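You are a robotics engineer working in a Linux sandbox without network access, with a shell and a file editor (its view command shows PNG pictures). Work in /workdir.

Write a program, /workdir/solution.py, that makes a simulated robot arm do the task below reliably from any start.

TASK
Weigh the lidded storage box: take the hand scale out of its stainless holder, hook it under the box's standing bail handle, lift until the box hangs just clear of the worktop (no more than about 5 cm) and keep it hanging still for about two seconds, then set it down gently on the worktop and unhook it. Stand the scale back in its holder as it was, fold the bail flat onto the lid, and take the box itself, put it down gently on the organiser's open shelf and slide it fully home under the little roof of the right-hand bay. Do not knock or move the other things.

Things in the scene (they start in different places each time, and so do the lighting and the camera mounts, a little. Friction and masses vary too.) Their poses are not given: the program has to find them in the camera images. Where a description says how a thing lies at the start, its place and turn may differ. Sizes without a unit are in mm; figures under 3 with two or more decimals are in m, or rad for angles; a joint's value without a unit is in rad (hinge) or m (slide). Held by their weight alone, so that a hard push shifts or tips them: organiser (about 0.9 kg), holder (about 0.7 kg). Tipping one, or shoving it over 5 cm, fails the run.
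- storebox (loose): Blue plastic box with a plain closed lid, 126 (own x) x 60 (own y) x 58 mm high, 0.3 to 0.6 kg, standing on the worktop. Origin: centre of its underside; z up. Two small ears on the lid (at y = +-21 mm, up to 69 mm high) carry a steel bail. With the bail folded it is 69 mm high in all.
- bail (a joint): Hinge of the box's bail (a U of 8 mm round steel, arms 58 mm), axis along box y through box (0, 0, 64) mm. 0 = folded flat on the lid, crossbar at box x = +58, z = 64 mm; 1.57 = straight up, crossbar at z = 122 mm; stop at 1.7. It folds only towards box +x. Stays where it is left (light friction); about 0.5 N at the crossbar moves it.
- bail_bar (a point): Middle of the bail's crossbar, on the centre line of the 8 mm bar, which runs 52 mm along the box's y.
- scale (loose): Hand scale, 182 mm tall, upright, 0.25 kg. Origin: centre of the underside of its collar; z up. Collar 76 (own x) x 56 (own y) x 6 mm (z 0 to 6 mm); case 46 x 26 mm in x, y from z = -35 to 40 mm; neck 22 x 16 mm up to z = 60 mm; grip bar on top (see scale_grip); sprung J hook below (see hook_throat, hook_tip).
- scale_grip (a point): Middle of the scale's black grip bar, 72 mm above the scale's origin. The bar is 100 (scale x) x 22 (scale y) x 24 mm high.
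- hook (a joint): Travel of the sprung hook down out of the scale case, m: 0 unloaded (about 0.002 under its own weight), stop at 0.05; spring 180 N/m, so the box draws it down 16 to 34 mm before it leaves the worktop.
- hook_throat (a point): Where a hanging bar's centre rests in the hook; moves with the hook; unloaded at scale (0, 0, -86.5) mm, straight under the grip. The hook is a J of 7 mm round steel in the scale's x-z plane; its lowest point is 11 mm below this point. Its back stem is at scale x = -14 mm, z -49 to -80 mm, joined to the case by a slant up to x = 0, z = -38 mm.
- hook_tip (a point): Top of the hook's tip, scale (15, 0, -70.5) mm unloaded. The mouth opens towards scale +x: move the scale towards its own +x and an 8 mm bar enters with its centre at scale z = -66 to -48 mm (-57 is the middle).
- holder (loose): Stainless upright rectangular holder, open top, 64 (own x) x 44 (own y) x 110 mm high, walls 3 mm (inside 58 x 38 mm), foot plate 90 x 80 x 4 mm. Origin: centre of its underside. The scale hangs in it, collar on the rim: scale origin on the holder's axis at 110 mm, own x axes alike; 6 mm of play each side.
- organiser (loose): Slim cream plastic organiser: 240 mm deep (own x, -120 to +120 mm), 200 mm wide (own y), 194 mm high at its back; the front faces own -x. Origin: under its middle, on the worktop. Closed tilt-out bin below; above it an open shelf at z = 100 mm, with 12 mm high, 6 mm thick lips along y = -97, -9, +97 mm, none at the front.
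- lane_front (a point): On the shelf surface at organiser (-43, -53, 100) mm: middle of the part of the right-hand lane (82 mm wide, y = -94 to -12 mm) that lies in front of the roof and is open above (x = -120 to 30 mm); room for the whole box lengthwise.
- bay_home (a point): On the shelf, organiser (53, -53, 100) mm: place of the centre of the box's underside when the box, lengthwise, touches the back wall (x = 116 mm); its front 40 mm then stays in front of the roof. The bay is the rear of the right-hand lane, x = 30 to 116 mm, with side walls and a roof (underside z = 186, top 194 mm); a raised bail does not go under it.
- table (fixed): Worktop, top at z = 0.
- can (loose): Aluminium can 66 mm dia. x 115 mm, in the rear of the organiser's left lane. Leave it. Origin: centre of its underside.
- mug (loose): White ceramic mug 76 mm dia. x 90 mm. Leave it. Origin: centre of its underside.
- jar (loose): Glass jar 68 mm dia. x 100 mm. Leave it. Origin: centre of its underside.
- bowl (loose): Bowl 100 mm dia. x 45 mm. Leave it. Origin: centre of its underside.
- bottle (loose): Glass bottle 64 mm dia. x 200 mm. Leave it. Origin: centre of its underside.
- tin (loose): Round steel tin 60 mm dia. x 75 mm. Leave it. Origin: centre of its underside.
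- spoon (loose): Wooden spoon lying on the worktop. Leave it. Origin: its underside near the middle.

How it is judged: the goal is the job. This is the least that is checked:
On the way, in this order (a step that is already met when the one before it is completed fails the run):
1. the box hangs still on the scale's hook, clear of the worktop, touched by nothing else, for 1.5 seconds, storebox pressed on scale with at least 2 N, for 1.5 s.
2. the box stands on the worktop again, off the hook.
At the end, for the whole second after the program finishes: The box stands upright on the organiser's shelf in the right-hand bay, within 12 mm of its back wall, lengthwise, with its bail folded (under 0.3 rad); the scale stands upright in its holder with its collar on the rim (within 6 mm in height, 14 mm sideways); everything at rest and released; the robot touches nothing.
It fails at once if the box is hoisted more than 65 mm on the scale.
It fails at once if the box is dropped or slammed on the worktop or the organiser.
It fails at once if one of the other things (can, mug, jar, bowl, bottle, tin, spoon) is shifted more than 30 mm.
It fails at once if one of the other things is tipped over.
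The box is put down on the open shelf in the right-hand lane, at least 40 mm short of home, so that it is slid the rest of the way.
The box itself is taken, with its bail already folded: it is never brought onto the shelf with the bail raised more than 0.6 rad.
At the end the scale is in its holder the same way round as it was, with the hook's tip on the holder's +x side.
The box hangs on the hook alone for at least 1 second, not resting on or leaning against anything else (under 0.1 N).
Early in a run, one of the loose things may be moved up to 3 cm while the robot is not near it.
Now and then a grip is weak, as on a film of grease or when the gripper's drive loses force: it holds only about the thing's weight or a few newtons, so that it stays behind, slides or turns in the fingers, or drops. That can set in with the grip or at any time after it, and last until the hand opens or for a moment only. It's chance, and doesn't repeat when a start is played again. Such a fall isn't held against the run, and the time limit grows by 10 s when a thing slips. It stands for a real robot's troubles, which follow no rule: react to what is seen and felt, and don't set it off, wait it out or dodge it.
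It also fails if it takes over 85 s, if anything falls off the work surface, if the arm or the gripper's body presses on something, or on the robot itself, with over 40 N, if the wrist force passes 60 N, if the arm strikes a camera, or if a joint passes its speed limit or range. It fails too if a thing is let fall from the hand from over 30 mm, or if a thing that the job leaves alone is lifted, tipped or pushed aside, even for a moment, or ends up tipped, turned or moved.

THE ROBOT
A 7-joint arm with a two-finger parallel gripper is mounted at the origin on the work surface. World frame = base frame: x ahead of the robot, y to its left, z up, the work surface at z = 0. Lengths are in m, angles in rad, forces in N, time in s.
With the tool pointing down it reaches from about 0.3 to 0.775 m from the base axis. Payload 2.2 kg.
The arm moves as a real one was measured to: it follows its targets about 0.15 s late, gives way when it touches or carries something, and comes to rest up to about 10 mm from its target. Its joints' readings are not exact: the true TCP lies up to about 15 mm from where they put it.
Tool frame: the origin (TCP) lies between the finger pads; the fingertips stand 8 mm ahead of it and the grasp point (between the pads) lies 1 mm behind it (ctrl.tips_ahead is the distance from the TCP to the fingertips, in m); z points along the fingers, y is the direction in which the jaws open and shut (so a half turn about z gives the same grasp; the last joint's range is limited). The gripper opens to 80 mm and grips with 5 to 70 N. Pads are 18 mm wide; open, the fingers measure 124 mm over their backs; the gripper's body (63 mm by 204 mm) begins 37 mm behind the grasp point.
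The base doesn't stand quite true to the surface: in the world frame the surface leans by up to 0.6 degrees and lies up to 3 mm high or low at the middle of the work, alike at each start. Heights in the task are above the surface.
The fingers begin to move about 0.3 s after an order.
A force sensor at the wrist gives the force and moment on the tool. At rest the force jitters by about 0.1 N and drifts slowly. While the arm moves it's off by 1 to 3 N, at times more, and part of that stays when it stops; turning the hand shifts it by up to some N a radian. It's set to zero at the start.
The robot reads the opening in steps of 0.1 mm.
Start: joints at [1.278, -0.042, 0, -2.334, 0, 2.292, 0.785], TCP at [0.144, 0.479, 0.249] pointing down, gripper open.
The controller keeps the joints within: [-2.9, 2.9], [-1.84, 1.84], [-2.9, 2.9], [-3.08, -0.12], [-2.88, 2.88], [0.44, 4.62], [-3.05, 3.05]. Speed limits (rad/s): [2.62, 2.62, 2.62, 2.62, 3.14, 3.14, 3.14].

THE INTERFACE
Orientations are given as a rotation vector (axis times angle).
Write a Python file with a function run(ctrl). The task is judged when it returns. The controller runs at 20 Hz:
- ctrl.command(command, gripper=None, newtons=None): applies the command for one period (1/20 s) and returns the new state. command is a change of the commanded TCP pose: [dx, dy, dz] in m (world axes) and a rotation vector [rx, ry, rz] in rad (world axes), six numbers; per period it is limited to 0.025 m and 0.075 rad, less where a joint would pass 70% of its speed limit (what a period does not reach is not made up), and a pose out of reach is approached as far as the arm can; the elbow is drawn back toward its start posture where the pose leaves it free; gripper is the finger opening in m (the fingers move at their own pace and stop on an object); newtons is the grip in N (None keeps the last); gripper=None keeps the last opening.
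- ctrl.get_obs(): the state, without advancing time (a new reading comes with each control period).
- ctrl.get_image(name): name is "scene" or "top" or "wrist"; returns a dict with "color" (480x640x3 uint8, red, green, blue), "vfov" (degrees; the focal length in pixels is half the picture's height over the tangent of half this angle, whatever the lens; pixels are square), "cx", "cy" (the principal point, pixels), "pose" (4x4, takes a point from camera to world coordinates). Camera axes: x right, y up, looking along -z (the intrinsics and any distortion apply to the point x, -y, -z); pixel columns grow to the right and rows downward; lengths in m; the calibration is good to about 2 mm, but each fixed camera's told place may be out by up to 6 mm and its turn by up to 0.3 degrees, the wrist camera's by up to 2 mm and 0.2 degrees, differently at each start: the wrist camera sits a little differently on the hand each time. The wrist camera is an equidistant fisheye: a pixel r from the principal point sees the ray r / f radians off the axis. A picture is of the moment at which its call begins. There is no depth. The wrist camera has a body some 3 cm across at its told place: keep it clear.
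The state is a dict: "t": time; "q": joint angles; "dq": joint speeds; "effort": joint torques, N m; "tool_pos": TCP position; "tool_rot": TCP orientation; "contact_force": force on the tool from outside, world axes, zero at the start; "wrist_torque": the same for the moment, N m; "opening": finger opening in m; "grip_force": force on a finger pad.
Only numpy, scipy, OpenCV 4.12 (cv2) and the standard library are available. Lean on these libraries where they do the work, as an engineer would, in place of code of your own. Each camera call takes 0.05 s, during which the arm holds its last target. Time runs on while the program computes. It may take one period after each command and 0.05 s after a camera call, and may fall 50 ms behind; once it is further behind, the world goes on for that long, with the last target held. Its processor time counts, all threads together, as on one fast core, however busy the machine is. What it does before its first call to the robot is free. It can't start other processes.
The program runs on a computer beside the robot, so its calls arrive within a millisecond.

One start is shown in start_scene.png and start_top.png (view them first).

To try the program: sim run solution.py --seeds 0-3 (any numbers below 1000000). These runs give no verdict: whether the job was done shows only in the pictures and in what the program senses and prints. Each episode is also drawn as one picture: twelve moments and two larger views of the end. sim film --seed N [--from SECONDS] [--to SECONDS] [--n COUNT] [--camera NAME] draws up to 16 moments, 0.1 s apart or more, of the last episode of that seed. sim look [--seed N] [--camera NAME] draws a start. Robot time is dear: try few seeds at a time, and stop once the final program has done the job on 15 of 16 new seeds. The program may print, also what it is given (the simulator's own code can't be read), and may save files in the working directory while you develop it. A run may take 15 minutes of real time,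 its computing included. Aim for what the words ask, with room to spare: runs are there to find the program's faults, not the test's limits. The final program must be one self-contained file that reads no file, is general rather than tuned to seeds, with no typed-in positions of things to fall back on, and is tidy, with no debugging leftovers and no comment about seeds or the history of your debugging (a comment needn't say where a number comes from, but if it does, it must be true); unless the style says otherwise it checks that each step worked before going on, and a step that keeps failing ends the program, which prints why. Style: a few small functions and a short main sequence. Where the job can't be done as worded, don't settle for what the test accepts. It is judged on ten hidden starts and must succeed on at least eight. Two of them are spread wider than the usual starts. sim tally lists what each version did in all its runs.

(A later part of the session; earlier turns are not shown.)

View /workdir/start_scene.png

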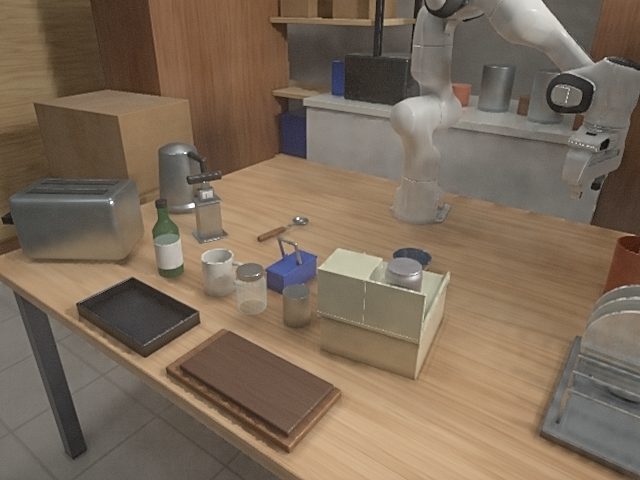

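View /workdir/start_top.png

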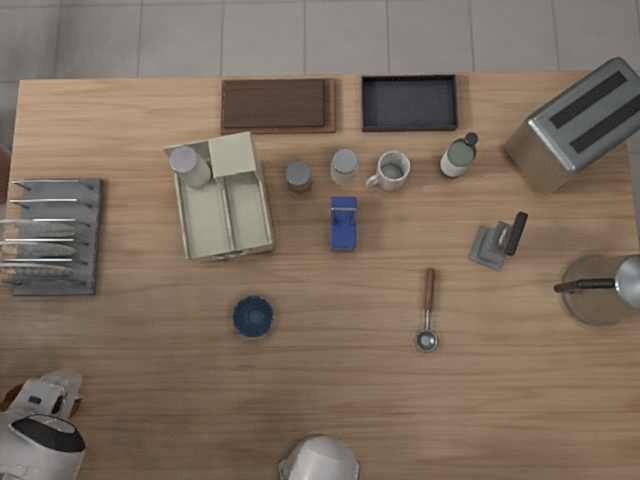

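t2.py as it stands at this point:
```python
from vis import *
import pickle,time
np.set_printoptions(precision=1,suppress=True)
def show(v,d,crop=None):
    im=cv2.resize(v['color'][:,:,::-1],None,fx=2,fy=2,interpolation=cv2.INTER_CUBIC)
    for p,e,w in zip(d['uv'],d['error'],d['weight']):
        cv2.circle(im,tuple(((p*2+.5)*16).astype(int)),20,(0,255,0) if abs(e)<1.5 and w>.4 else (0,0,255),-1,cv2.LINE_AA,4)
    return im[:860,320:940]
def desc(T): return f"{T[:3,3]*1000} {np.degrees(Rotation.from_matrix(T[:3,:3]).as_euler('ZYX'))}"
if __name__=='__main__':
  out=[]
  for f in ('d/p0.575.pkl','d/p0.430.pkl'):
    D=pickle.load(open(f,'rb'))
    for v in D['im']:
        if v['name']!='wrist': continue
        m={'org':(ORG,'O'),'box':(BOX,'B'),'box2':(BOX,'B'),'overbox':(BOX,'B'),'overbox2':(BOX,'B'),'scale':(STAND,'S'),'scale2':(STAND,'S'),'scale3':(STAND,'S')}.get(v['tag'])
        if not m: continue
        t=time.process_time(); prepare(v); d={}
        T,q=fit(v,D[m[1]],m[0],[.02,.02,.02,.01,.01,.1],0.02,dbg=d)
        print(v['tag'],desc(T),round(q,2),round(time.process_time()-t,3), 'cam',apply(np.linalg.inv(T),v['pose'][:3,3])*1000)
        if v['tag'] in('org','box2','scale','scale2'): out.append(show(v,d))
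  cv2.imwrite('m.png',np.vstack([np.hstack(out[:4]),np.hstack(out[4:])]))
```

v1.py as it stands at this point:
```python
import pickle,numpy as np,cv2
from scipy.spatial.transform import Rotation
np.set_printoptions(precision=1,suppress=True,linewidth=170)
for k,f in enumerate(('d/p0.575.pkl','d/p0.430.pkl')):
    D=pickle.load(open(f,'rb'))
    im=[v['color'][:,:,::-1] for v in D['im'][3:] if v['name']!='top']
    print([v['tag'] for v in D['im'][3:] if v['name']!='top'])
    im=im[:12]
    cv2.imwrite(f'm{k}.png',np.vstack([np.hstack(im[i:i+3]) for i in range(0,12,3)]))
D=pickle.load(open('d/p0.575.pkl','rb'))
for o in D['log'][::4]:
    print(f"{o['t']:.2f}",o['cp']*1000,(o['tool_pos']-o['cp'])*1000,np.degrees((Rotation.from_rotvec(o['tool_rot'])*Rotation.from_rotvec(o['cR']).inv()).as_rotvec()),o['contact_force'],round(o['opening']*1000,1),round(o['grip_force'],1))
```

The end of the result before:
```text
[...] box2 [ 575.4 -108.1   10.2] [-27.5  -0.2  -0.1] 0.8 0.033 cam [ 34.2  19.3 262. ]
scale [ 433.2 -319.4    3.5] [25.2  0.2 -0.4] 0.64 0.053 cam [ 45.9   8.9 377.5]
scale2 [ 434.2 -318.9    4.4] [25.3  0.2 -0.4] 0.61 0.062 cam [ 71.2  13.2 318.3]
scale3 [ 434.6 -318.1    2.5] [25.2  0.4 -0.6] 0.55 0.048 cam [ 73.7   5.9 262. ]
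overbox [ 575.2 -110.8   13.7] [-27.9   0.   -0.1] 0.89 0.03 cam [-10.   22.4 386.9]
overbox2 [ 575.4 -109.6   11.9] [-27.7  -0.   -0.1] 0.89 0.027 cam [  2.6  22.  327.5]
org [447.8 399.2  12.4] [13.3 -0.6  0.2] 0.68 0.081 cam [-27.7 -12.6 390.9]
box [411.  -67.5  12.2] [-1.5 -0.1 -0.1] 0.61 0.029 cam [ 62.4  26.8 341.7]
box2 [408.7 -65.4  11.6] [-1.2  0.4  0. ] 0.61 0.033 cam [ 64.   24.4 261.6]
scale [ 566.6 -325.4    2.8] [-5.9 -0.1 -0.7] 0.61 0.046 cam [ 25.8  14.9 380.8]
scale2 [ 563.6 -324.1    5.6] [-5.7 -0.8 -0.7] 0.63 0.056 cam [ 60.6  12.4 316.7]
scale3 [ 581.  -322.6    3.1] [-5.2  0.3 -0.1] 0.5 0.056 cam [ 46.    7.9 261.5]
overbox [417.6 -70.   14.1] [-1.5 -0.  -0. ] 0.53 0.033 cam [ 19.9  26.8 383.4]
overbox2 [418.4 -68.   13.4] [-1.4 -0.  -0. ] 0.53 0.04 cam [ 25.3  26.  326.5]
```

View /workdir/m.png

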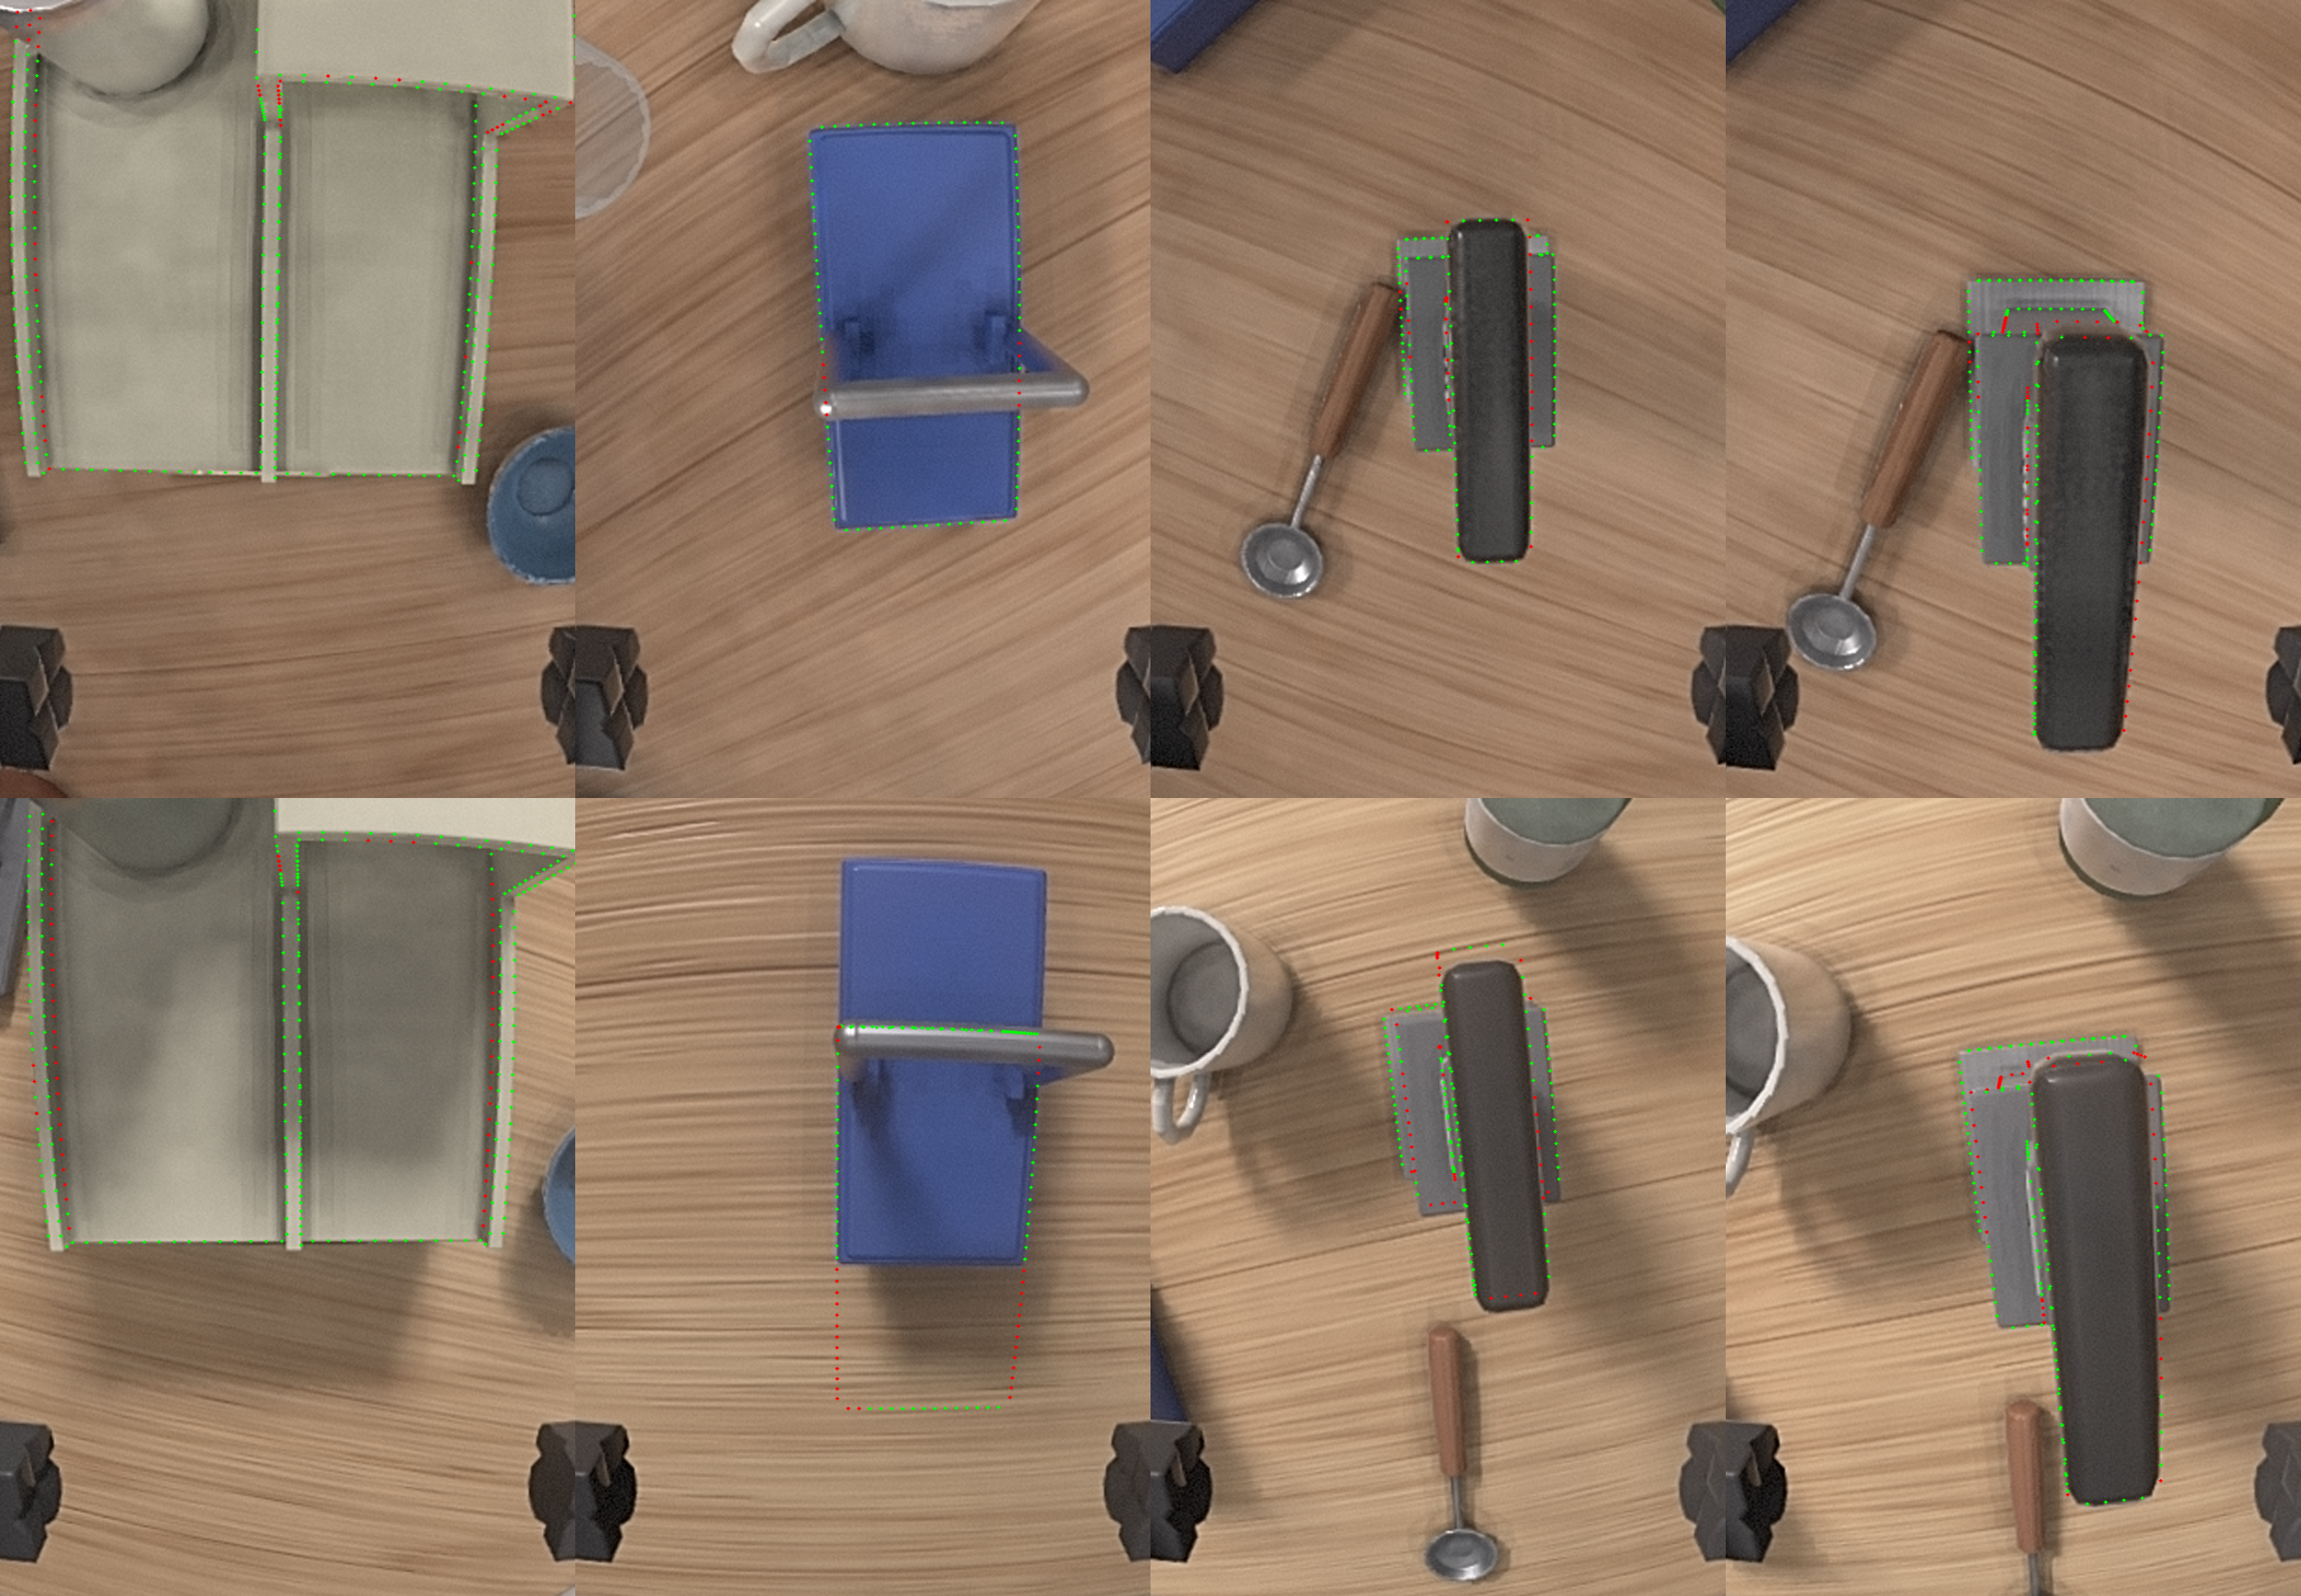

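```bash
cd /workdir; cat > solution.py <<'E'
"""Weigh the storage box on the hand scale, put the scale back, fold the bail and shelve the box.

The top camera finds the things roughly; the wrist camera measures each one just before it is used, so that
the arm's calibration error drops out. Poses are 4x4 matrices. Sizes and offsets within a thing are in mm.
The box and the scale look alike from both ends: their +x is taken to be the end away from the robot.
"""
from collections import deque, namedtuple

import cv2
import numpy as np
from scipy.spatial.transform import Rotation

cv2.setNumThreads(1)
MM = 1e-3
PERIOD = 0.05


class Failure(Exception):
    """A step did not work."""


class Slip(Failure):
    """The thing in the hand has moved in the fingers or left them."""


def require(ok, why):
    if not ok:
        raise Failure(why)


# ---------------------------------------------------------------- poses

inv = np.linalg.inv


def pose_of(position, rotvec):
    T = np.eye(4)
    T[:3, :3], T[:3, 3] = cv2.Rodrigues(np.array(rotvec, float))[0], position
    return T


def at(x, y, z):
    return pose_of(np.array([x, y, z]) * MM, [0, 0, 0])


def apply(T, points):
    return points @ T[:3, :3].T + T[:3, 3]


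def place_in(frame, T):
    """Position of T in a frame, in mm."""
    return (inv(frame) @ T)[:3, 3] / MM


def yaw_of(T):
    return np.arctan2(T[1, 0], T[0, 0])


def level(T):
    return pose_of(T[:3, 3], [0, 0, yaw_of(T)])


def difference(A, B):
    """Shift and turn, in world axes, that take B to A."""
    return np.r_[A[:3, 3] - B[:3, 3], Rotation.from_matrix(A[:3, :3] @ B[:3, :3].T).as_rotvec()]


def displaced(T, d):
    moved = pose_of(T[:3, 3] + d[:3], d[3:])
    moved[:3, :3] = moved[:3, :3] @ T[:3, :3]
    return moved


DOWN = pose_of([0, 0, 0], [np.pi, 0, 0])

# ---------------------------------------------------------------- shapes

Shape = namedtuple("Shape", "points tangents outward radius solids")


def make_shape(blocks, spacing):
    """Edge points of a union of blocks, each (x0, x1, y0, y1, z0, z1, radius of rounding)."""
    radii = np.array(blocks, float)[:, 6]
    cores = np.array(blocks, float)[:, :6].reshape(-1, 3, 2) + radii[:, None, None] * [1, -1]
    corners = [(i, j) for i in (0, 1) for j in (0, 1)]
    rows = []
    for core, radius in zip(cores, radii):
        for a, b, c in ((0, 1, 2), (1, 2, 0), (2, 0, 1)):
            sides = np.array([(2 * i - 1) * np.eye(3)[b] + (2 * j - 1) * np.eye(3)[c] for i, j in corners])
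            for (i, j), outward in zip(corners, sides):
                for s in np.linspace(*core[a], int(np.ptp(core[a]) / spacing) + 2)[1:-1]:
                    point = np.roll([s, core[b, i], core[c, j]], a)
                    around = (point + 0.1 * sides)[:, None]
                    filled = ((around > cores[..., 0]) & (around < cores[..., 1])).all(-1).any(-1).sum()
                    if radius or filled % 2:
                        rows.append((point * MM, np.eye(3)[a], outward, radius * MM))
    solids = (cores + (0.6 * radii[:, None, None] - 0.1) * [-1, 1]) * MM
    return Shape(*map(np.array, zip(*rows)), solids)


SCALE_BLOCKS = [(-38, 38, -28, 28, 0, 6, 0), (-23, 23, -13, 13, 6, 40, 0), (-50, 50, -11, 11, 60, 84, 5)]
HOLDER_BLOCKS = [(-45, 45, -40, 40, -110, -106, 0), (-32, 32, -22, 22, -106, 0, 0)]
SCALE = make_shape(SCALE_BLOCKS, 3)
HOLDER = make_shape(HOLDER_BLOCKS, 4)  # its frame is at the rim, where the scale's origin belongs
SEATED = make_shape(SCALE_BLOCKS + HOLDER_BLOCKS, 4)
BOX = make_shape([(-63, 63, -30, 30, 0, 54, 0), (-64, 64, -31, 31, 54, 58, 0)], 4)
BAIL = make_shape([(54, 62, -30, 30, -4, 4, 4), (10, 62, -30, -22, -4, 4, 4), (10, 62, 22, 30, -4, 4, 4)], 4)
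ORGANISER = make_shape([(-120, 120, -100, 100, 0, 100, 0), (116, 120, -100, 100, 100, 194, 0),
                        (30, 120, -100, -6, 186, 194, 0)]
                       + [(-120, 120, y - 3, y + 3, 100, 112, 0) for y in (-97, -9, 97)]
                       + [(30, 120, y - 3, y + 3, 112, 186, 0) for y in (-97, -9)], 8)

# How a thing looks from above: level patches (colour, z, rectangle, weight against that colour around it).
Thing = namedtuple("Thing", "name shape height patches")
THE_BOX = Thing("box", BOX, 0, [("blue", 55, (-63, 63, -30, 30), 1.0)])
THE_SCALE = Thing("scale", SEATED, 110, [("black", 77, (-50, 50, -11, 11), 1.0),
                                         ("grey", 6, (-38, 38, -28, 28), 0.3),
                                         ("grey", -106, (-45, 45, -40, 40), 0.7)])
THE_ORGANISER = Thing("organiser", ORGANISER, 0, [("cream", 105, (-120, 120, -100, 100), 1.0),
                                                  ("cream", 194, (30, 120, -100, -6), 0.2)])

# ---------------------------------------------------------------- vision

STANDING = np.array([0.02, 0.02, 0.02, 0.01, 0.01, 0.1])  # expected deviations of a pose, m and rad
PINCHED = np.array([0.005, 0.002, 0.005, 0.01, 0.1, 0.01])


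def photo(ctrl, camera):
    view = dict(ctrl.get_image(camera), fisheye=camera == "wrist")
    lab = cv2.cvtColor(view["color"], cv2.COLOR_RGB2LAB).astype(np.float32)
    view["lab"] = cv2.GaussianBlur(lab, (0, 0), 0.8) * np.float32([0.5, 1, 1])
    return view


def project(view, points):
    c = apply(inv(view["pose"]), points) * [1, -1, -1]
    r = np.hypot(c[..., 0], c[..., 1]) + 1e-9
    gain = np.arctan2(r, c[..., 2]) / r if view["fisheye"] else 1 / c[..., 2]
    focal = 240 / np.tan(np.radians(view["vfov"]) / 2)
    return c[..., :2] * focal * gain[..., None] + [view["cx"], view["cy"]]


def sample(image, pixels):
    return cv2.remap(image, pixels.astype(np.float32), None, cv2.INTER_LINEAR, borderMode=cv2.BORDER_REPLICATE)


def colour_map(view, colour, points):
    """How well the picture shows a colour at world points, 0 to 1, judged against the worktop's wood."""
    def ramp(value, zero, one):
        return np.clip((value - zero) / (one - zero), 0, 1)

    coarse = view["color"][::8, ::8] + 1.0
    light, wood = np.median(coarse[..., 1]), np.percentile(coarse[..., 0] / coarse[..., 1], 65)
    r, g, b = cv2.split(sample(cv2.blur(view["color"], (3, 3)), project(view, points)) + np.float32(1))
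    if colour == "blue":
        return ramp((b + r - 2 * g) / b, 0.03, 0.15) * ramp(b / r, 1.1, 1.4)
    if colour == "black":
        return ramp(np.maximum(r, b) / light, 0.75, 0.5)
    if colour == "grey":
        return ramp(np.abs(r - b) / g, 0.3, 0.15)
    return ramp(r / g / wood, 0.95, 0.89) * ramp(g / b, 1.04, 1.1) * ramp(g / light, 0.5, 0.7)


def patch_kernel(rectangle, surround, yaw, cell):
    x0, x1, y0, y1 = rectangle
    n = int((np.hypot(max(-x0, x1), max(-y0, y1)) + 20) / cell)
    u, v = np.mgrid[-n:n + 1, -n:n + 1] * cell
    x, y = u * np.cos(yaw) + v * np.sin(yaw), v * np.cos(yaw) - u * np.sin(yaw)
    outside = np.max([x0 - x, x - x1, y0 - y, y - y1], axis=0)
    inside, ring = np.clip(0.5 - outside / cell, 0, 1), (outside > cell) & (outside < 20)
    return (inside / inside.sum() - surround * ring / ring.sum()).astype(np.float32)


def search(view, thing, centre, radius, turn, cell):
    """Best match of a thing's colour patches within a radius (mm) and a turn (rad) of a level pose."""
    steps = np.arange(-radius - 160, radius + 160, cell)
    x, y = np.meshgrid(steps, steps, indexing="ij")
    planes = [colour_map(view, colour, apply(centre, np.dstack([x, y, np.full_like(x, z)]) * MM)).astype(np.float32)
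              for colour, z, _, _ in thing.patches]
    places = apply(centre, np.dstack([x, y, 0 * x]) * MM)
    allowed = (np.hypot(x, y) < radius) & (np.hypot(places[..., 0], places[..., 1]) < 0.79)
    matches = []
    for yaw in np.linspace(-turn, turn, 2 * int(turn / (0.02 * cell)) + 1):
        score = allowed * np.mean([cv2.filter2D(plane, -1, patch_kernel(*patch[2:], yaw, cell))
                                   for plane, patch in zip(planes, thing.patches)], axis=0)
        best = np.unravel_index(score.argmax(), score.shape)
        matches.append((score[best], pose_of(places[best], [0, 0, yaw_of(centre) + yaw])))
    score, T = max(matches, key=lambda match: match[0])
    require(score > 0.4, f"the {thing.name} is not to be seen")
    return T


def blocked(view, points, T, shape):
    """Which world points does a shape at T hide?"""
    start = apply(inv(T), points)
    ray = apply(inv(T), view["pose"][:3, 3]) - start + 1e-9
    t = (shape.solids - start[:, None, :, None]) / ray[:, None, :, None]
    enter, leave = t.min(-1).max(-1), t.max(-1).min(-1)
    return ((enter < leave) & (leave > 0)).any(-1)


def outline(view, T, shape, cover=()):
    """The visible edge points of a shape at T, in its own frame, with their pixels and edge normals."""
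    side = np.cross(shape.tangents, apply(inv(T), view["pose"][:3, 3]) - shape.points)
    side *= np.sign((side * shape.outward).sum(1, keepdims=True)) / np.linalg.norm(side, axis=1, keepdims=True)
    points = shape.points + shape.radius[:, None] * side
    pixels = project(view, apply(T, points))
    along = project(view, apply(T, points + MM * shape.tangents)) - pixels
    keep = (shape.radius == 0) | (side * shape.outward >= 0).all(1)
    keep &= ((pixels > 5) & (pixels < [635, 400])).all(1)  # the hand fills the rows below
    for hider in ((T, shape), *cover):
        keep[keep] = ~blocked(view, apply(T, points[keep]), *hider)
    require(keep.any(), "a thing is out of the wrist camera's view")
    return points[keep], pixels[keep], (along[:, ::-1] * [1, -1] / np.linalg.norm(along, axis=1)[:, None])[keep]


def edge_strength(view, pixels, normals, reach):
    """Colour gradient across each edge point, at offsets from -reach to reach pixels."""
    line = pixels[:, None] + np.arange(-reach - 1, reach + 2)[:, None] * normals[:, None]
    colours = sum(sample(view["lab"], line + k * (normals[:, ::-1] * [1, -1])[:, None]) for k in (-2, 0, 2)) / 3
    return np.linalg.norm(colours[:, 2:] - colours[:, :-2], axis=2)


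def edge_model(view, T, shape, cover, reach):
    """Edge strengths around the outline, and how far each of the six pose parameters moves it across them."""
    points, pixels, normals = outline(view, T, shape, cover)
    moved = [project(view, apply(T @ pose_of(d[:3], d[3:]), points)) - pixels for d in np.eye(6) * 1e-4]
    return edge_strength(view, pixels, normals, reach), (np.array(moved) * normals).sum(2).T / 1e-4


def snap(view, T, shape, slack, cover=()):
    """Grid search, within the slack in each pose parameter, for the best overlay on the picture's edges."""
    strength, J = edge_model(view, T, shape, cover, 60)
    strength = cv2.blur(cv2.dilate(strength ** 2 / (strength ** 2 + 64), np.ones((1, 3))), (3, 1))
    grid = np.stack(np.meshgrid(*[np.linspace(-s, s, 7 if s else 1) for s in slack]), -1).reshape(-1, 6)
    offsets = np.clip(np.rint(grid @ J.T).astype(int) + 60, 0, 120)
    best = grid[strength[np.arange(len(J)), offsets].sum(1).argmax()]
    return T @ pose_of(best[:3], best[3:])


def fit(view, T, shape, spread, cover=()):
    """Robust fit of a shape to the nearest edges: its pose, and the share of the outline that was found."""
    total = np.zeros(6)
    for reach in (8, 5, 3, 2):
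        strength, J = edge_model(view, T, shape, cover, reach + 1)
        offsets, middle = np.arange(-reach, reach + 1), strength[:, 1:-1]
        peaks = (middle >= strength[:, :-2]) & (middle > strength[:, 2:])
        k = (peaks * middle * np.exp(-0.5 * (offsets / reach) ** 2)).argmax(1)
        before, top, after = (strength[np.arange(len(k)), k + i] for i in range(3))
        error = offsets[k] + np.clip(0.5 * (before - after) / (before - 2 * top + after - 1e-6), -0.5, 0.5)
        weight, d = peaks.any(1) * top ** 2 / (top ** 2 + 36), np.zeros(6)
        for _ in range(4):
            w = 0.3 * weight / (1 + (3 * (error - J @ d) / reach) ** 2)
            d = np.linalg.solve(J.T * w @ J + np.diag(spread ** -2), J.T * w @ error - total / spread ** 2)
        T, total = T @ pose_of(d[:3], d[3:]), total + d
    return T, np.mean(weight * (np.abs(error - J @ d) < 1.5))


def refine(view, T, shape, cover=(), slack=6):
    """Pose of a standing thing that is known to within the slack (mm)."""
    for share in (1, 0.4):
        T = snap(view, T, shape, np.array([1, 1, 1.5, 0, 0, 7]) * share * slack * MM, cover)
    T, found = fit(view, T, shape, STANDING, cover)
    require(found > 0.35, f"only {found:.0%} of a thing's outline is where it should be")
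    return level(T)


def locate(view, thing, guess, cover=()):
    """Pose of a standing thing that is known to within a few centimetres."""
    return refine(view, search(view, thing, guess, 60, 0.3, 3), thing.shape, cover)


def bail_pose(box, angle):
    return box @ pose_of([0, 0, 64 * MM], [0, -angle, 0])


def bail_angle(view, box):
    def score(angle):
        strength = edge_strength(view, *outline(view, bail_pose(box, angle), BAIL)[1:], 1).max(1)
        return np.mean(strength / (strength + 12))

    return max(np.arange(0, 1.75, 0.025), key=score)


def survey(ctrl, *things):
    view = photo(ctrl, "top")
    return [search(view, thing, at(400, 0, thing.height), 600, np.pi / 2, 6) for thing in things]


# ---------------------------------------------------------------- arm

class Arm:
    """Smooth moves with integral trim against joint friction and sag, and the thing in the hand."""

    def __init__(self, ctrl):
        self.ctrl, self.obs = ctrl, ctrl.get_obs()
        self.goal = self.sent = self.pose
        self.trail = deque([self.goal] * 4, maxlen=4)  # the arm runs three periods late
        self.forces = deque([self.obs["contact_force"]] * 6, maxlen=6)
        self.trim = np.zeros(6)
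        self.fingers = {}
        self.held = None  # pose of the held thing in the tool frame
        self.shape = self.width = None

    @property
    def pose(self):
        return pose_of(self.obs["tool_pos"], self.obs["tool_rot"])

    @property
    def force(self):
        return np.mean(self.forces, axis=0)

    def step(self, goal, trim=True):
        target = displaced(goal, self.trim)
        self.obs = self.ctrl.command(difference(target, self.sent), **self.fingers)
        self.goal, self.sent = goal, target
        self.trail.append(goal)
        self.forces.append(self.obs["contact_force"])
        if trim:
            speed = np.linalg.norm(difference(goal, self.trail[0]) * [1, 1, 1, 0.3, 0.3, 0.3]) / (3 * PERIOD)
            self.trim += 0.2 / (1 + (speed / 0.1) ** 2) * difference(self.trail[0], self.pose)
            limit = np.repeat([0.015, 0.05], 3)
            self.trim = np.clip(self.trim, -limit, limit)
        if self.held is not None and self.obs["opening"] < self.width - 0.004:
            self.held = None
            raise Slip("the thing has left the fingers")

    def wait(self, seconds):
        for _ in range(round(seconds / PERIOD)):
            self.step(self.goal, trim=False)

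    def move(self, goal, speed=0.44, watch=None):
        """Straight move with a peak speed; watch is called after every step."""
        start, d = self.goal, difference(goal, self.goal)
        length, angle = np.linalg.norm(d[:3]), np.linalg.norm(d[3:])
        seconds = max(1.5 * length / speed, 1.5 * angle / 1.3, np.sqrt(6 * length / 1.3), 0.2)
        for u in np.linspace(0, 1, int(np.ceil(seconds / PERIOD)) + 1)[1:]:
            self.step(displaced(start, d * u * u * (3 - 2 * u)))
            if watch:
                watch()

    def settle(self, tolerance=1.2, lever=0):
        """Wait, a second at most, until the point a lever ahead of the TCP is within the tolerance (mm)."""
        for n in range(20):
            self.step(self.goal)
            error = place_in(self.goal @ at(0, 0, lever), self.pose @ at(0, 0, lever))
            if n >= 3 and np.linalg.norm(error) < tolerance:
                return

    def feel(self, direction, distance, newtons, speed=0.02):
        """Creep along a direction until the resistance has grown by newtons or the distance (mm) is covered."""
        start, base = self.pose, self.force
        for _ in range(int((distance + 10) * MM / speed / PERIOD)):
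            self.step(displaced(self.goal, np.r_[direction, 0, 0, 0] * speed * PERIOD), trim=False)
            if (base - np.mean(list(self.forces)[-2:], axis=0)) @ direction > newtons:
                return True
            if difference(self.pose, start)[:3] @ direction > distance * MM:
                break
        return False

    def look(self):
        view = photo(self.ctrl, "wrist")
        self.obs = self.ctrl.get_obs()
        return dict(view, tool=self.pose)

    def look_from(self, goal):
        self.move(goal)
        self.wait(0.3)
        return self.look()

    def rise(self, height):
        self.move(at(0, 0, max(0, height - self.goal[2, 3] / MM)) @ self.goal)

    def open(self, width):
        self.held, self.fingers = None, dict(gripper=width * MM, newtons=50)

    def grip(self, shape, pose, width):
        """Close on a thing of a width (mm) that stands at a pose."""
        self.fingers = dict(gripper=0.0, newtons=50)
        self.wait(0.4)
        for _ in range(25):
            before = self.obs["opening"]
            self.wait(PERIOD)
            if before - self.obs["opening"] < 0.0002:
                break
        self.wait(0.1)
        require(abs(self.obs["opening"] / MM - width) < 2.5, "the fingers did not close flat on the thing")
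        self.shape, self.width, self.held = shape, self.obs["opening"], inv(self.pose) @ pose
        self.held[1, 3] = 0
        self.measure_hold(self.look(), wide=True)

    def measure_hold(self, view, wide=False):
        """Measure the held thing's pose in the hand anew."""
        T = view["tool"] @ self.held
        if wide:
            T = snap(view, T, self.shape, [0.003, 0.002, 0.003, 0, 0, 0.03])
        T, found = fit(view, T, self.shape, PINCHED)
        self.held = inv(view["tool"]) @ T
        return found

    def carry(self, pose, speed=0.35, watch=None):
        """Bring the held thing to a pose."""
        self.move(pose @ inv(self.held), speed, watch)

    def cover(self, view):
        return [(view["tool"] @ self.held, self.shape)]

    def release(self, width):
        self.open(width)
        self.wait(0.6)


# ---------------------------------------------------------------- the job

UP = np.array([0, 0, 1.0])
TRAVEL = 320  # TCP height at which the scale's hook clears the holder and the bail
ENTRY, THROAT = 59, 88.5  # depth of the crossbar below the scale's origin in the hook's mouth and throat


def take_scale(arm, guess):
    arm.open(55)
    arm.rise(TRAVEL - 30)
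    seat = locate(arm.look_from(guess @ at(-10, 0, 180) @ DOWN), THE_SCALE, guess)
    arm.move(seat @ at(0, 0, 115) @ DOWN)
    arm.settle(2)
    seat = refine(arm.look(), seat, SEATED, slack=3)
    arm.move(seat @ at(0, 0, 70) @ DOWN, 0.08)
    arm.settle()
    arm.grip(SCALE, seat, 22)
    arm.carry(seat @ at(0, 0, 138), 0.2)
    return seat


def hook_box(arm, guess):
    arm.carry(guess @ at(-65, 0, 245))
    arm.wait(0.3)
    view = arm.look()
    arm.measure_hold(view)
    box = locate(view, THE_BOX, guess, arm.cover(view))
    bar = place_in(box, bail_pose(box, bail_angle(view, box)) @ at(58, 0, 0))
    arm.carry(box @ at(bar[0] - 55, 0, bar[2] + ENTRY))
    arm.settle(2, 130)
    view = arm.look()
    box = refine(view, box, BOX, arm.cover(view), slack=3)
    bar = place_in(box, bail_pose(box, bail_angle(view, box)) @ at(58, 0, 0))
    print("bar", bar.round(1))
    arm.carry(box @ at(bar[0], 0, bar[2] + ENTRY), 0.07)
    arm.settle(2, 130)
    return box


def weigh(arm, box):
    arm.wait(0.2)
    tare = arm.force[2]
    arm.carry(box @ at(0, 0, 122 + THROAT + 3), 0.06)
    arm.carry(box @ at(0, 0, 122 + THROAT + 50), 0.04)
    arm.settle(2)
    arm.wait(2.4)
    weight = tare - arm.force[2]
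    view = arm.look()
    hang = refine(view, box @ at(0, 0, 50 - weight / 0.18), BOX, arm.cover(view))
    print(f"the box weighs {weight / 9.81:.2f} kg", place_in(box, hang).round(1))
    arm.carry(box @ at(0, 0, 122 + THROAT + 3), 0.045)


def unhook(arm, box):
    arm.carry(box @ at(0, 0, 122 + ENTRY), 0.08)
    arm.settle(2, 130)
    arm.carry(box @ at(-45, 0, 122 + ENTRY), 0.08)
    arm.rise(TRAVEL)


def return_scale(arm, seat):
    arm.carry(seat @ at(-40, 0, 135))
    arm.wait(0.3)
    view = arm.look()
    arm.measure_hold(view)
    seen = refine(view, seat, HOLDER, arm.cover(view))
    print("holder", place_in(seat, seen).round(1))
    seat = seen
    arm.carry(seat @ at(0, 0, 115))
    arm.settle(3, 130)
    arm.carry(seat @ at(0, 0, 45), 0.12)
    arm.settle(1.5, 100)
    arm.carry(seat @ at(0, 0, 6), 0.06)
    arm.wait(0.2)
    print("touch", arm.feel(-UP, 12, 3), place_in(seat, arm.pose @ arm.held).round(1))
    arm.release(55)
    view = arm.look_from(seat @ at(-10, 0, 170) @ DOWN)
    print("seated", place_in(seat, refine(view, seat, SCALE)).round(1))


def fold_bail(arm, guess):
    arm.rise(TRAVEL - 60)
    arm.open(0)
    arm.move(guess @ at(-50, 0, 250) @ DOWN)
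    view = arm.look_from(guess @ at(-50, 0, 170) @ DOWN)
    box = locate(view, THE_BOX, guess)
    print("bail", bail_angle(view, box), place_in(guess, box).round(1))
    arm.move(box @ at(-30, 0, 116) @ DOWN)
    arm.settle(3)
    arm.move(box @ at(30, 0, 108) @ DOWN, 0.09)
    arm.move(box @ at(52, 0, 84) @ DOWN, 0.07)
    arm.settle(3)
    print("touch", arm.feel(-UP, 14, 3), place_in(box, arm.pose).round(1))
    return box


def measure_organiser(arm, guess):
    arm.open(78)
    arm.rise(250)
    return locate(arm.look_from(guess @ at(-50, -30, 330) @ DOWN), THE_ORGANISER, guess)


def take_box(arm, guess):
    arm.move(guess @ at(0, 0, 250) @ DOWN)
    view = arm.look_from(guess @ at(0, 0, 140) @ DOWN)
    box = locate(view, THE_BOX, guess)
    print("bail", bail_angle(view, box), place_in(guess, box).round(1))
    arm.move(box @ at(0, 0, 44) @ DOWN, 0.13)
    arm.settle(2)
    arm.grip(BOX, box, 60)
    arm.carry(box @ at(0, 0, 135), 0.2)
    return box


def shelve_box(arm, box, organiser):
    x, y, _ = place_in(organiser, box)
    spot = organiser @ at(-50, -53, 100)
    if x > -50:
        arm.carry(organiser @ at(-55, y, 135))
    arm.carry(spot @ at(-3, 0, 35))
    arm.settle(2)
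    arm.measure_hold(arm.look())
    arm.carry(spot @ at(0, 0, 7), 0.06)
    arm.wait(0.2)
    print("touch", arm.feel(-UP, 14, 4), place_in(spot, arm.pose @ arm.held).round(1))
    arm.release(78)
    arm.move(spot @ at(0, 0, 95) @ DOWN)


def slide_home(arm, organiser):
    lane = organiser @ at(0, -53, 100)
    arm.open(20)
    arm.move(lane @ at(-138, 0, 95) @ DOWN)
    arm.move(lane @ at(-138, 0, 48) @ DOWN)
    arm.settle(3)
    arm.move(lane @ at(-30, 0, 48) @ DOWN, 0.09)
    print("touch", arm.feel(lane[:3, 0], 20, 3), place_in(lane, arm.pose).round(1))
    arm.move(lane @ at(-45, 0, 60) @ DOWN)
    view = arm.look_from(lane @ at(-90, 0, 170) @ DOWN)
    organiser = refine(view, organiser, ORGANISER)
    box = refine(view, lane @ at(53, 0, 0), BOX, [(organiser, ORGANISER)])
    print("home", place_in(organiser, box).round(1))


def run(ctrl):
    box, seat, organiser = survey(ctrl, THE_BOX, THE_SCALE, THE_ORGANISER)
    arm = Arm(ctrl)
    try:
        seat = take_scale(arm, seat)
        box = hook_box(arm, box)
        weigh(arm, box)
        unhook(arm, box)
        return_scale(arm, seat)
        box = fold_bail(arm, box)
        organiser = measure_organiser(arm, organiser)
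        box = take_box(arm, box)
        shelve_box(arm, box, organiser)
        slide_home(arm, organiser)
    except Failure as why:
        print("stopped:", why)
E
cat > harness.py <<'E'

import pickle as _pk, sys as _sys, hashlib as _h, traceback as _tb
_L=dict(obs=[],im=[],fits=[]); _run=run; _fit=fit; _photo=photo; _T=[0]
_print=print
def print(*a): _print(f"[{_T[0]:.1f}]",*a)
def _who():
    f=_sys._getframe(); n=[]
    while f: n.append(f.f_code.co_name); f=f.f_back
    n=n[:n.index('run')] if 'run' in n else n
    return '/'.join(x for x in n[::-1] if x[0] not in '_<' and x not in('step','command','photo','fit','attempt'))
def photo(ctrl,camera):
    v=_photo(ctrl,camera); v['id']=len(_L['im']); _L['im'].append(dict({k:x for k,x in v.items() if k!='lab'},t=_T[0],who=_who(),obs=ctrl.get_obs())); return v
def fit(view,T,shape,spread,cover=()):
    R,q=_fit(view,T,shape,spread,cover)
    nm=lambda s:[k for k,x in globals().items() if x is s][0]
    _L['fits'].append(dict(id=view['id'],T0=T,T=R,q=q,shape=nm(shape),cover=[(c[0],nm(c[1])) for c in cover],tool=view.get('tool'),who=_who(),t=_T[0])); return R,q
_step=Arm.step
def _st(self,goal,*a,**k):
    try: _step(self,goal,*a,**k)
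    finally: _T[0]=self.obs['t']; _L['obs'].append(dict(self.obs,goal=goal,trim=self.trim.copy(),who=_who()))
Arm.step=_st
def run(ctrl):
    try: _run(ctrl)
    except Exception: _print(_tb.format_exc())
    finally:
        k=_h.md5(_L['im'][0]['pose'].tobytes()).hexdigest()[:4]
        print('log',k); _pk.dump(_L,open(f'd/r_{k}.pkl','wb'))
E
cat > t3.py <<'E'
from solution import *
import solution as S, pickle,time
np.set_printoptions(precision=1,suppress=True)
class C:
    def __init__(s,v): s.v=v
    def get_image(s,n): return s.v
def desc(T): return f"{T[:3,3]*1000} {np.degrees(Rotation.from_matrix(T[:3,:3]).as_euler('ZYX'))}"
_f=fit
def ff(*a):
    r=_f(*a); print('  q%.2f'%r[1],end=' '); return r
S.fit=ff
if __name__=='__main__':
  for f in ('d/p0.575.pkl','d/p0.430.pkl'):
    D=pickle.load(open(f,'rb')); t=time.process_time()
    G=dict(zip('BSO',survey(C(D['im'][0]),THE_BOX,THE_SCALE,THE_ORGANISER))); print(time.process_time()-t,[desc(g) for g in G.values()])
    for v in D['im']:
        if v['name']!='wrist': continue
        m={'org':(THE_ORGANISER,'O'),'box':(THE_BOX,'B'),'box2':(THE_BOX,'B'),'overbox':(THE_BOX,'B'),'overbox2':(THE_BOX,'B'),'scale':(THE_SCALE,'S'),'scale2':(THE_SCALE,'S')}.get(v['tag'])
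        w=photo(C(v),'wrist'); tool=pose_of(v['obs']['tool_pos'],v['obs']['tool_rot'])
        t=time.process_time()
        if m:
            T=locate(w,m[0],G[m[1]]); G[m[1]+'2']=T
            print(v['tag'],desc(T),bail_angle(w,T) if m[1]=='B' else '',round(time.process_time()-t,3))
        if v['tag']=='grip': held=inv(tool)@G['S2']; print(desc(held)); held[1,3]=0; held=inv(tool)@snap(w,tool@held,SCALE,[0.003, 0.002, 0.003, 0, 0, 0.03])
        if v['tag'] in('grip','lifted','overbox','overbox2'):
            held=inv(tool)@ff(w,tool@held,SCALE,PINCHED)[0]; print('held',desc(DOWN@held),round(time.process_time()-t,3))
E
OPENBLAS_NUM_THREADS=1 python3 t3.py
```

```text
0.8562288650000001 ['[570. -82.   0.] [-27.7   0.    0. ]', '[ 438. -304.  110.] [27.7  0.   0. ]', '[588. 356.   0.] [-6.9  0.   0. ]']
  q0.75 org [594.6 347.7  13.6] [-8.1  0.   0. ]  0.097
  q0.84 box [ 574.7 -109.6    6.1] [-27.8   0.    0. ] 1.625 0.064
  q0.80 box2 [ 574.7 -108.     6.3] [-27.7   0.    0. ] 1.625 0.063
  q0.63 scale [ 433.5 -318.5  114.8] [25.2  0.   0. ]  0.079
  q0.68 scale2 [ 433.8 -318.   113.8] [25.6  0.   0. ]  0.087
[-7.5  8.1 68. ] [ -0.7   0.8 179.6]
  q0.29 held [ -7.    1.3 -68.7] [-1.7 -1.   0.8] 0.012
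  q0.38 held [ -6.7   2.3 -68.2] [-1.8 -1.   1.5] 0.006
  q0.89 overbox [ 575.2 -111.3    6.8] [-27.9   0.    0. ] 1.625 0.06
  q0.46 held [ -6.    2.7 -63.5] [-1.6 -0.5  2.2] 0.066
  q0.88 overbox2 [ 575.2 -109.9    6.5] [-27.8   0.    0. ] 1.625 0.056
  q0.41 held [ -5.1   3.6 -61.4] [-1.2 -0.8  2.6] 0.062
0.685878805 ['[426. -46.   0.] [0. 0. 0.]', '[ 558. -304.  110.] [-13.8   0.    0. ]', '[432. 410.   0.] [13.8  0.   0. ]']
  q0.68 org [447.8 399.2  12.4] [13.3  0.   0. ]  0.097
  q0.87 box [460.6 -69.6   4.3] [-1.7  0.   0. ] 1.4000000000000001 0.058
  q0.84 box2 [460.4 -67.4   4.9] [-1.5  0.   0. ] 1.425 0.059
  q0.63 scale [ 561.8 -323.6  114.5] [-5.9  0.   0. ]  0.076
  q0.61 scale2 [ 562.4 -322.7  115.2] [-5.7  0.   0. ]  0.082
[ 3.9 16.8 66.2] [ -6.    0.7 179.4]
  q0.46 held [  1.2   3.  -59.4] [3.7 0.6 0.8] 0.013
  q0.55 held [  3.7   3.3 -60.2] [ 3.7 -0.9  1. ] 0.006
  q0.86 overbox [459.6 -72.    5.4] [-1.7  0.   0. ] 1.4000000000000001 0.063
  q0.54 held [  4.3   3.3 -60.3] [ 3.7 -1.6  1.1] 0.069
  q0.84 overbox2 [460.1 -69.9   5.4] [-1.6  0.   0. ] 1.4000000000000001 0.06
  q0.54 held [  3.4   3.4 -60.1] [ 3.8 -0.8  1.2] 0.066
```

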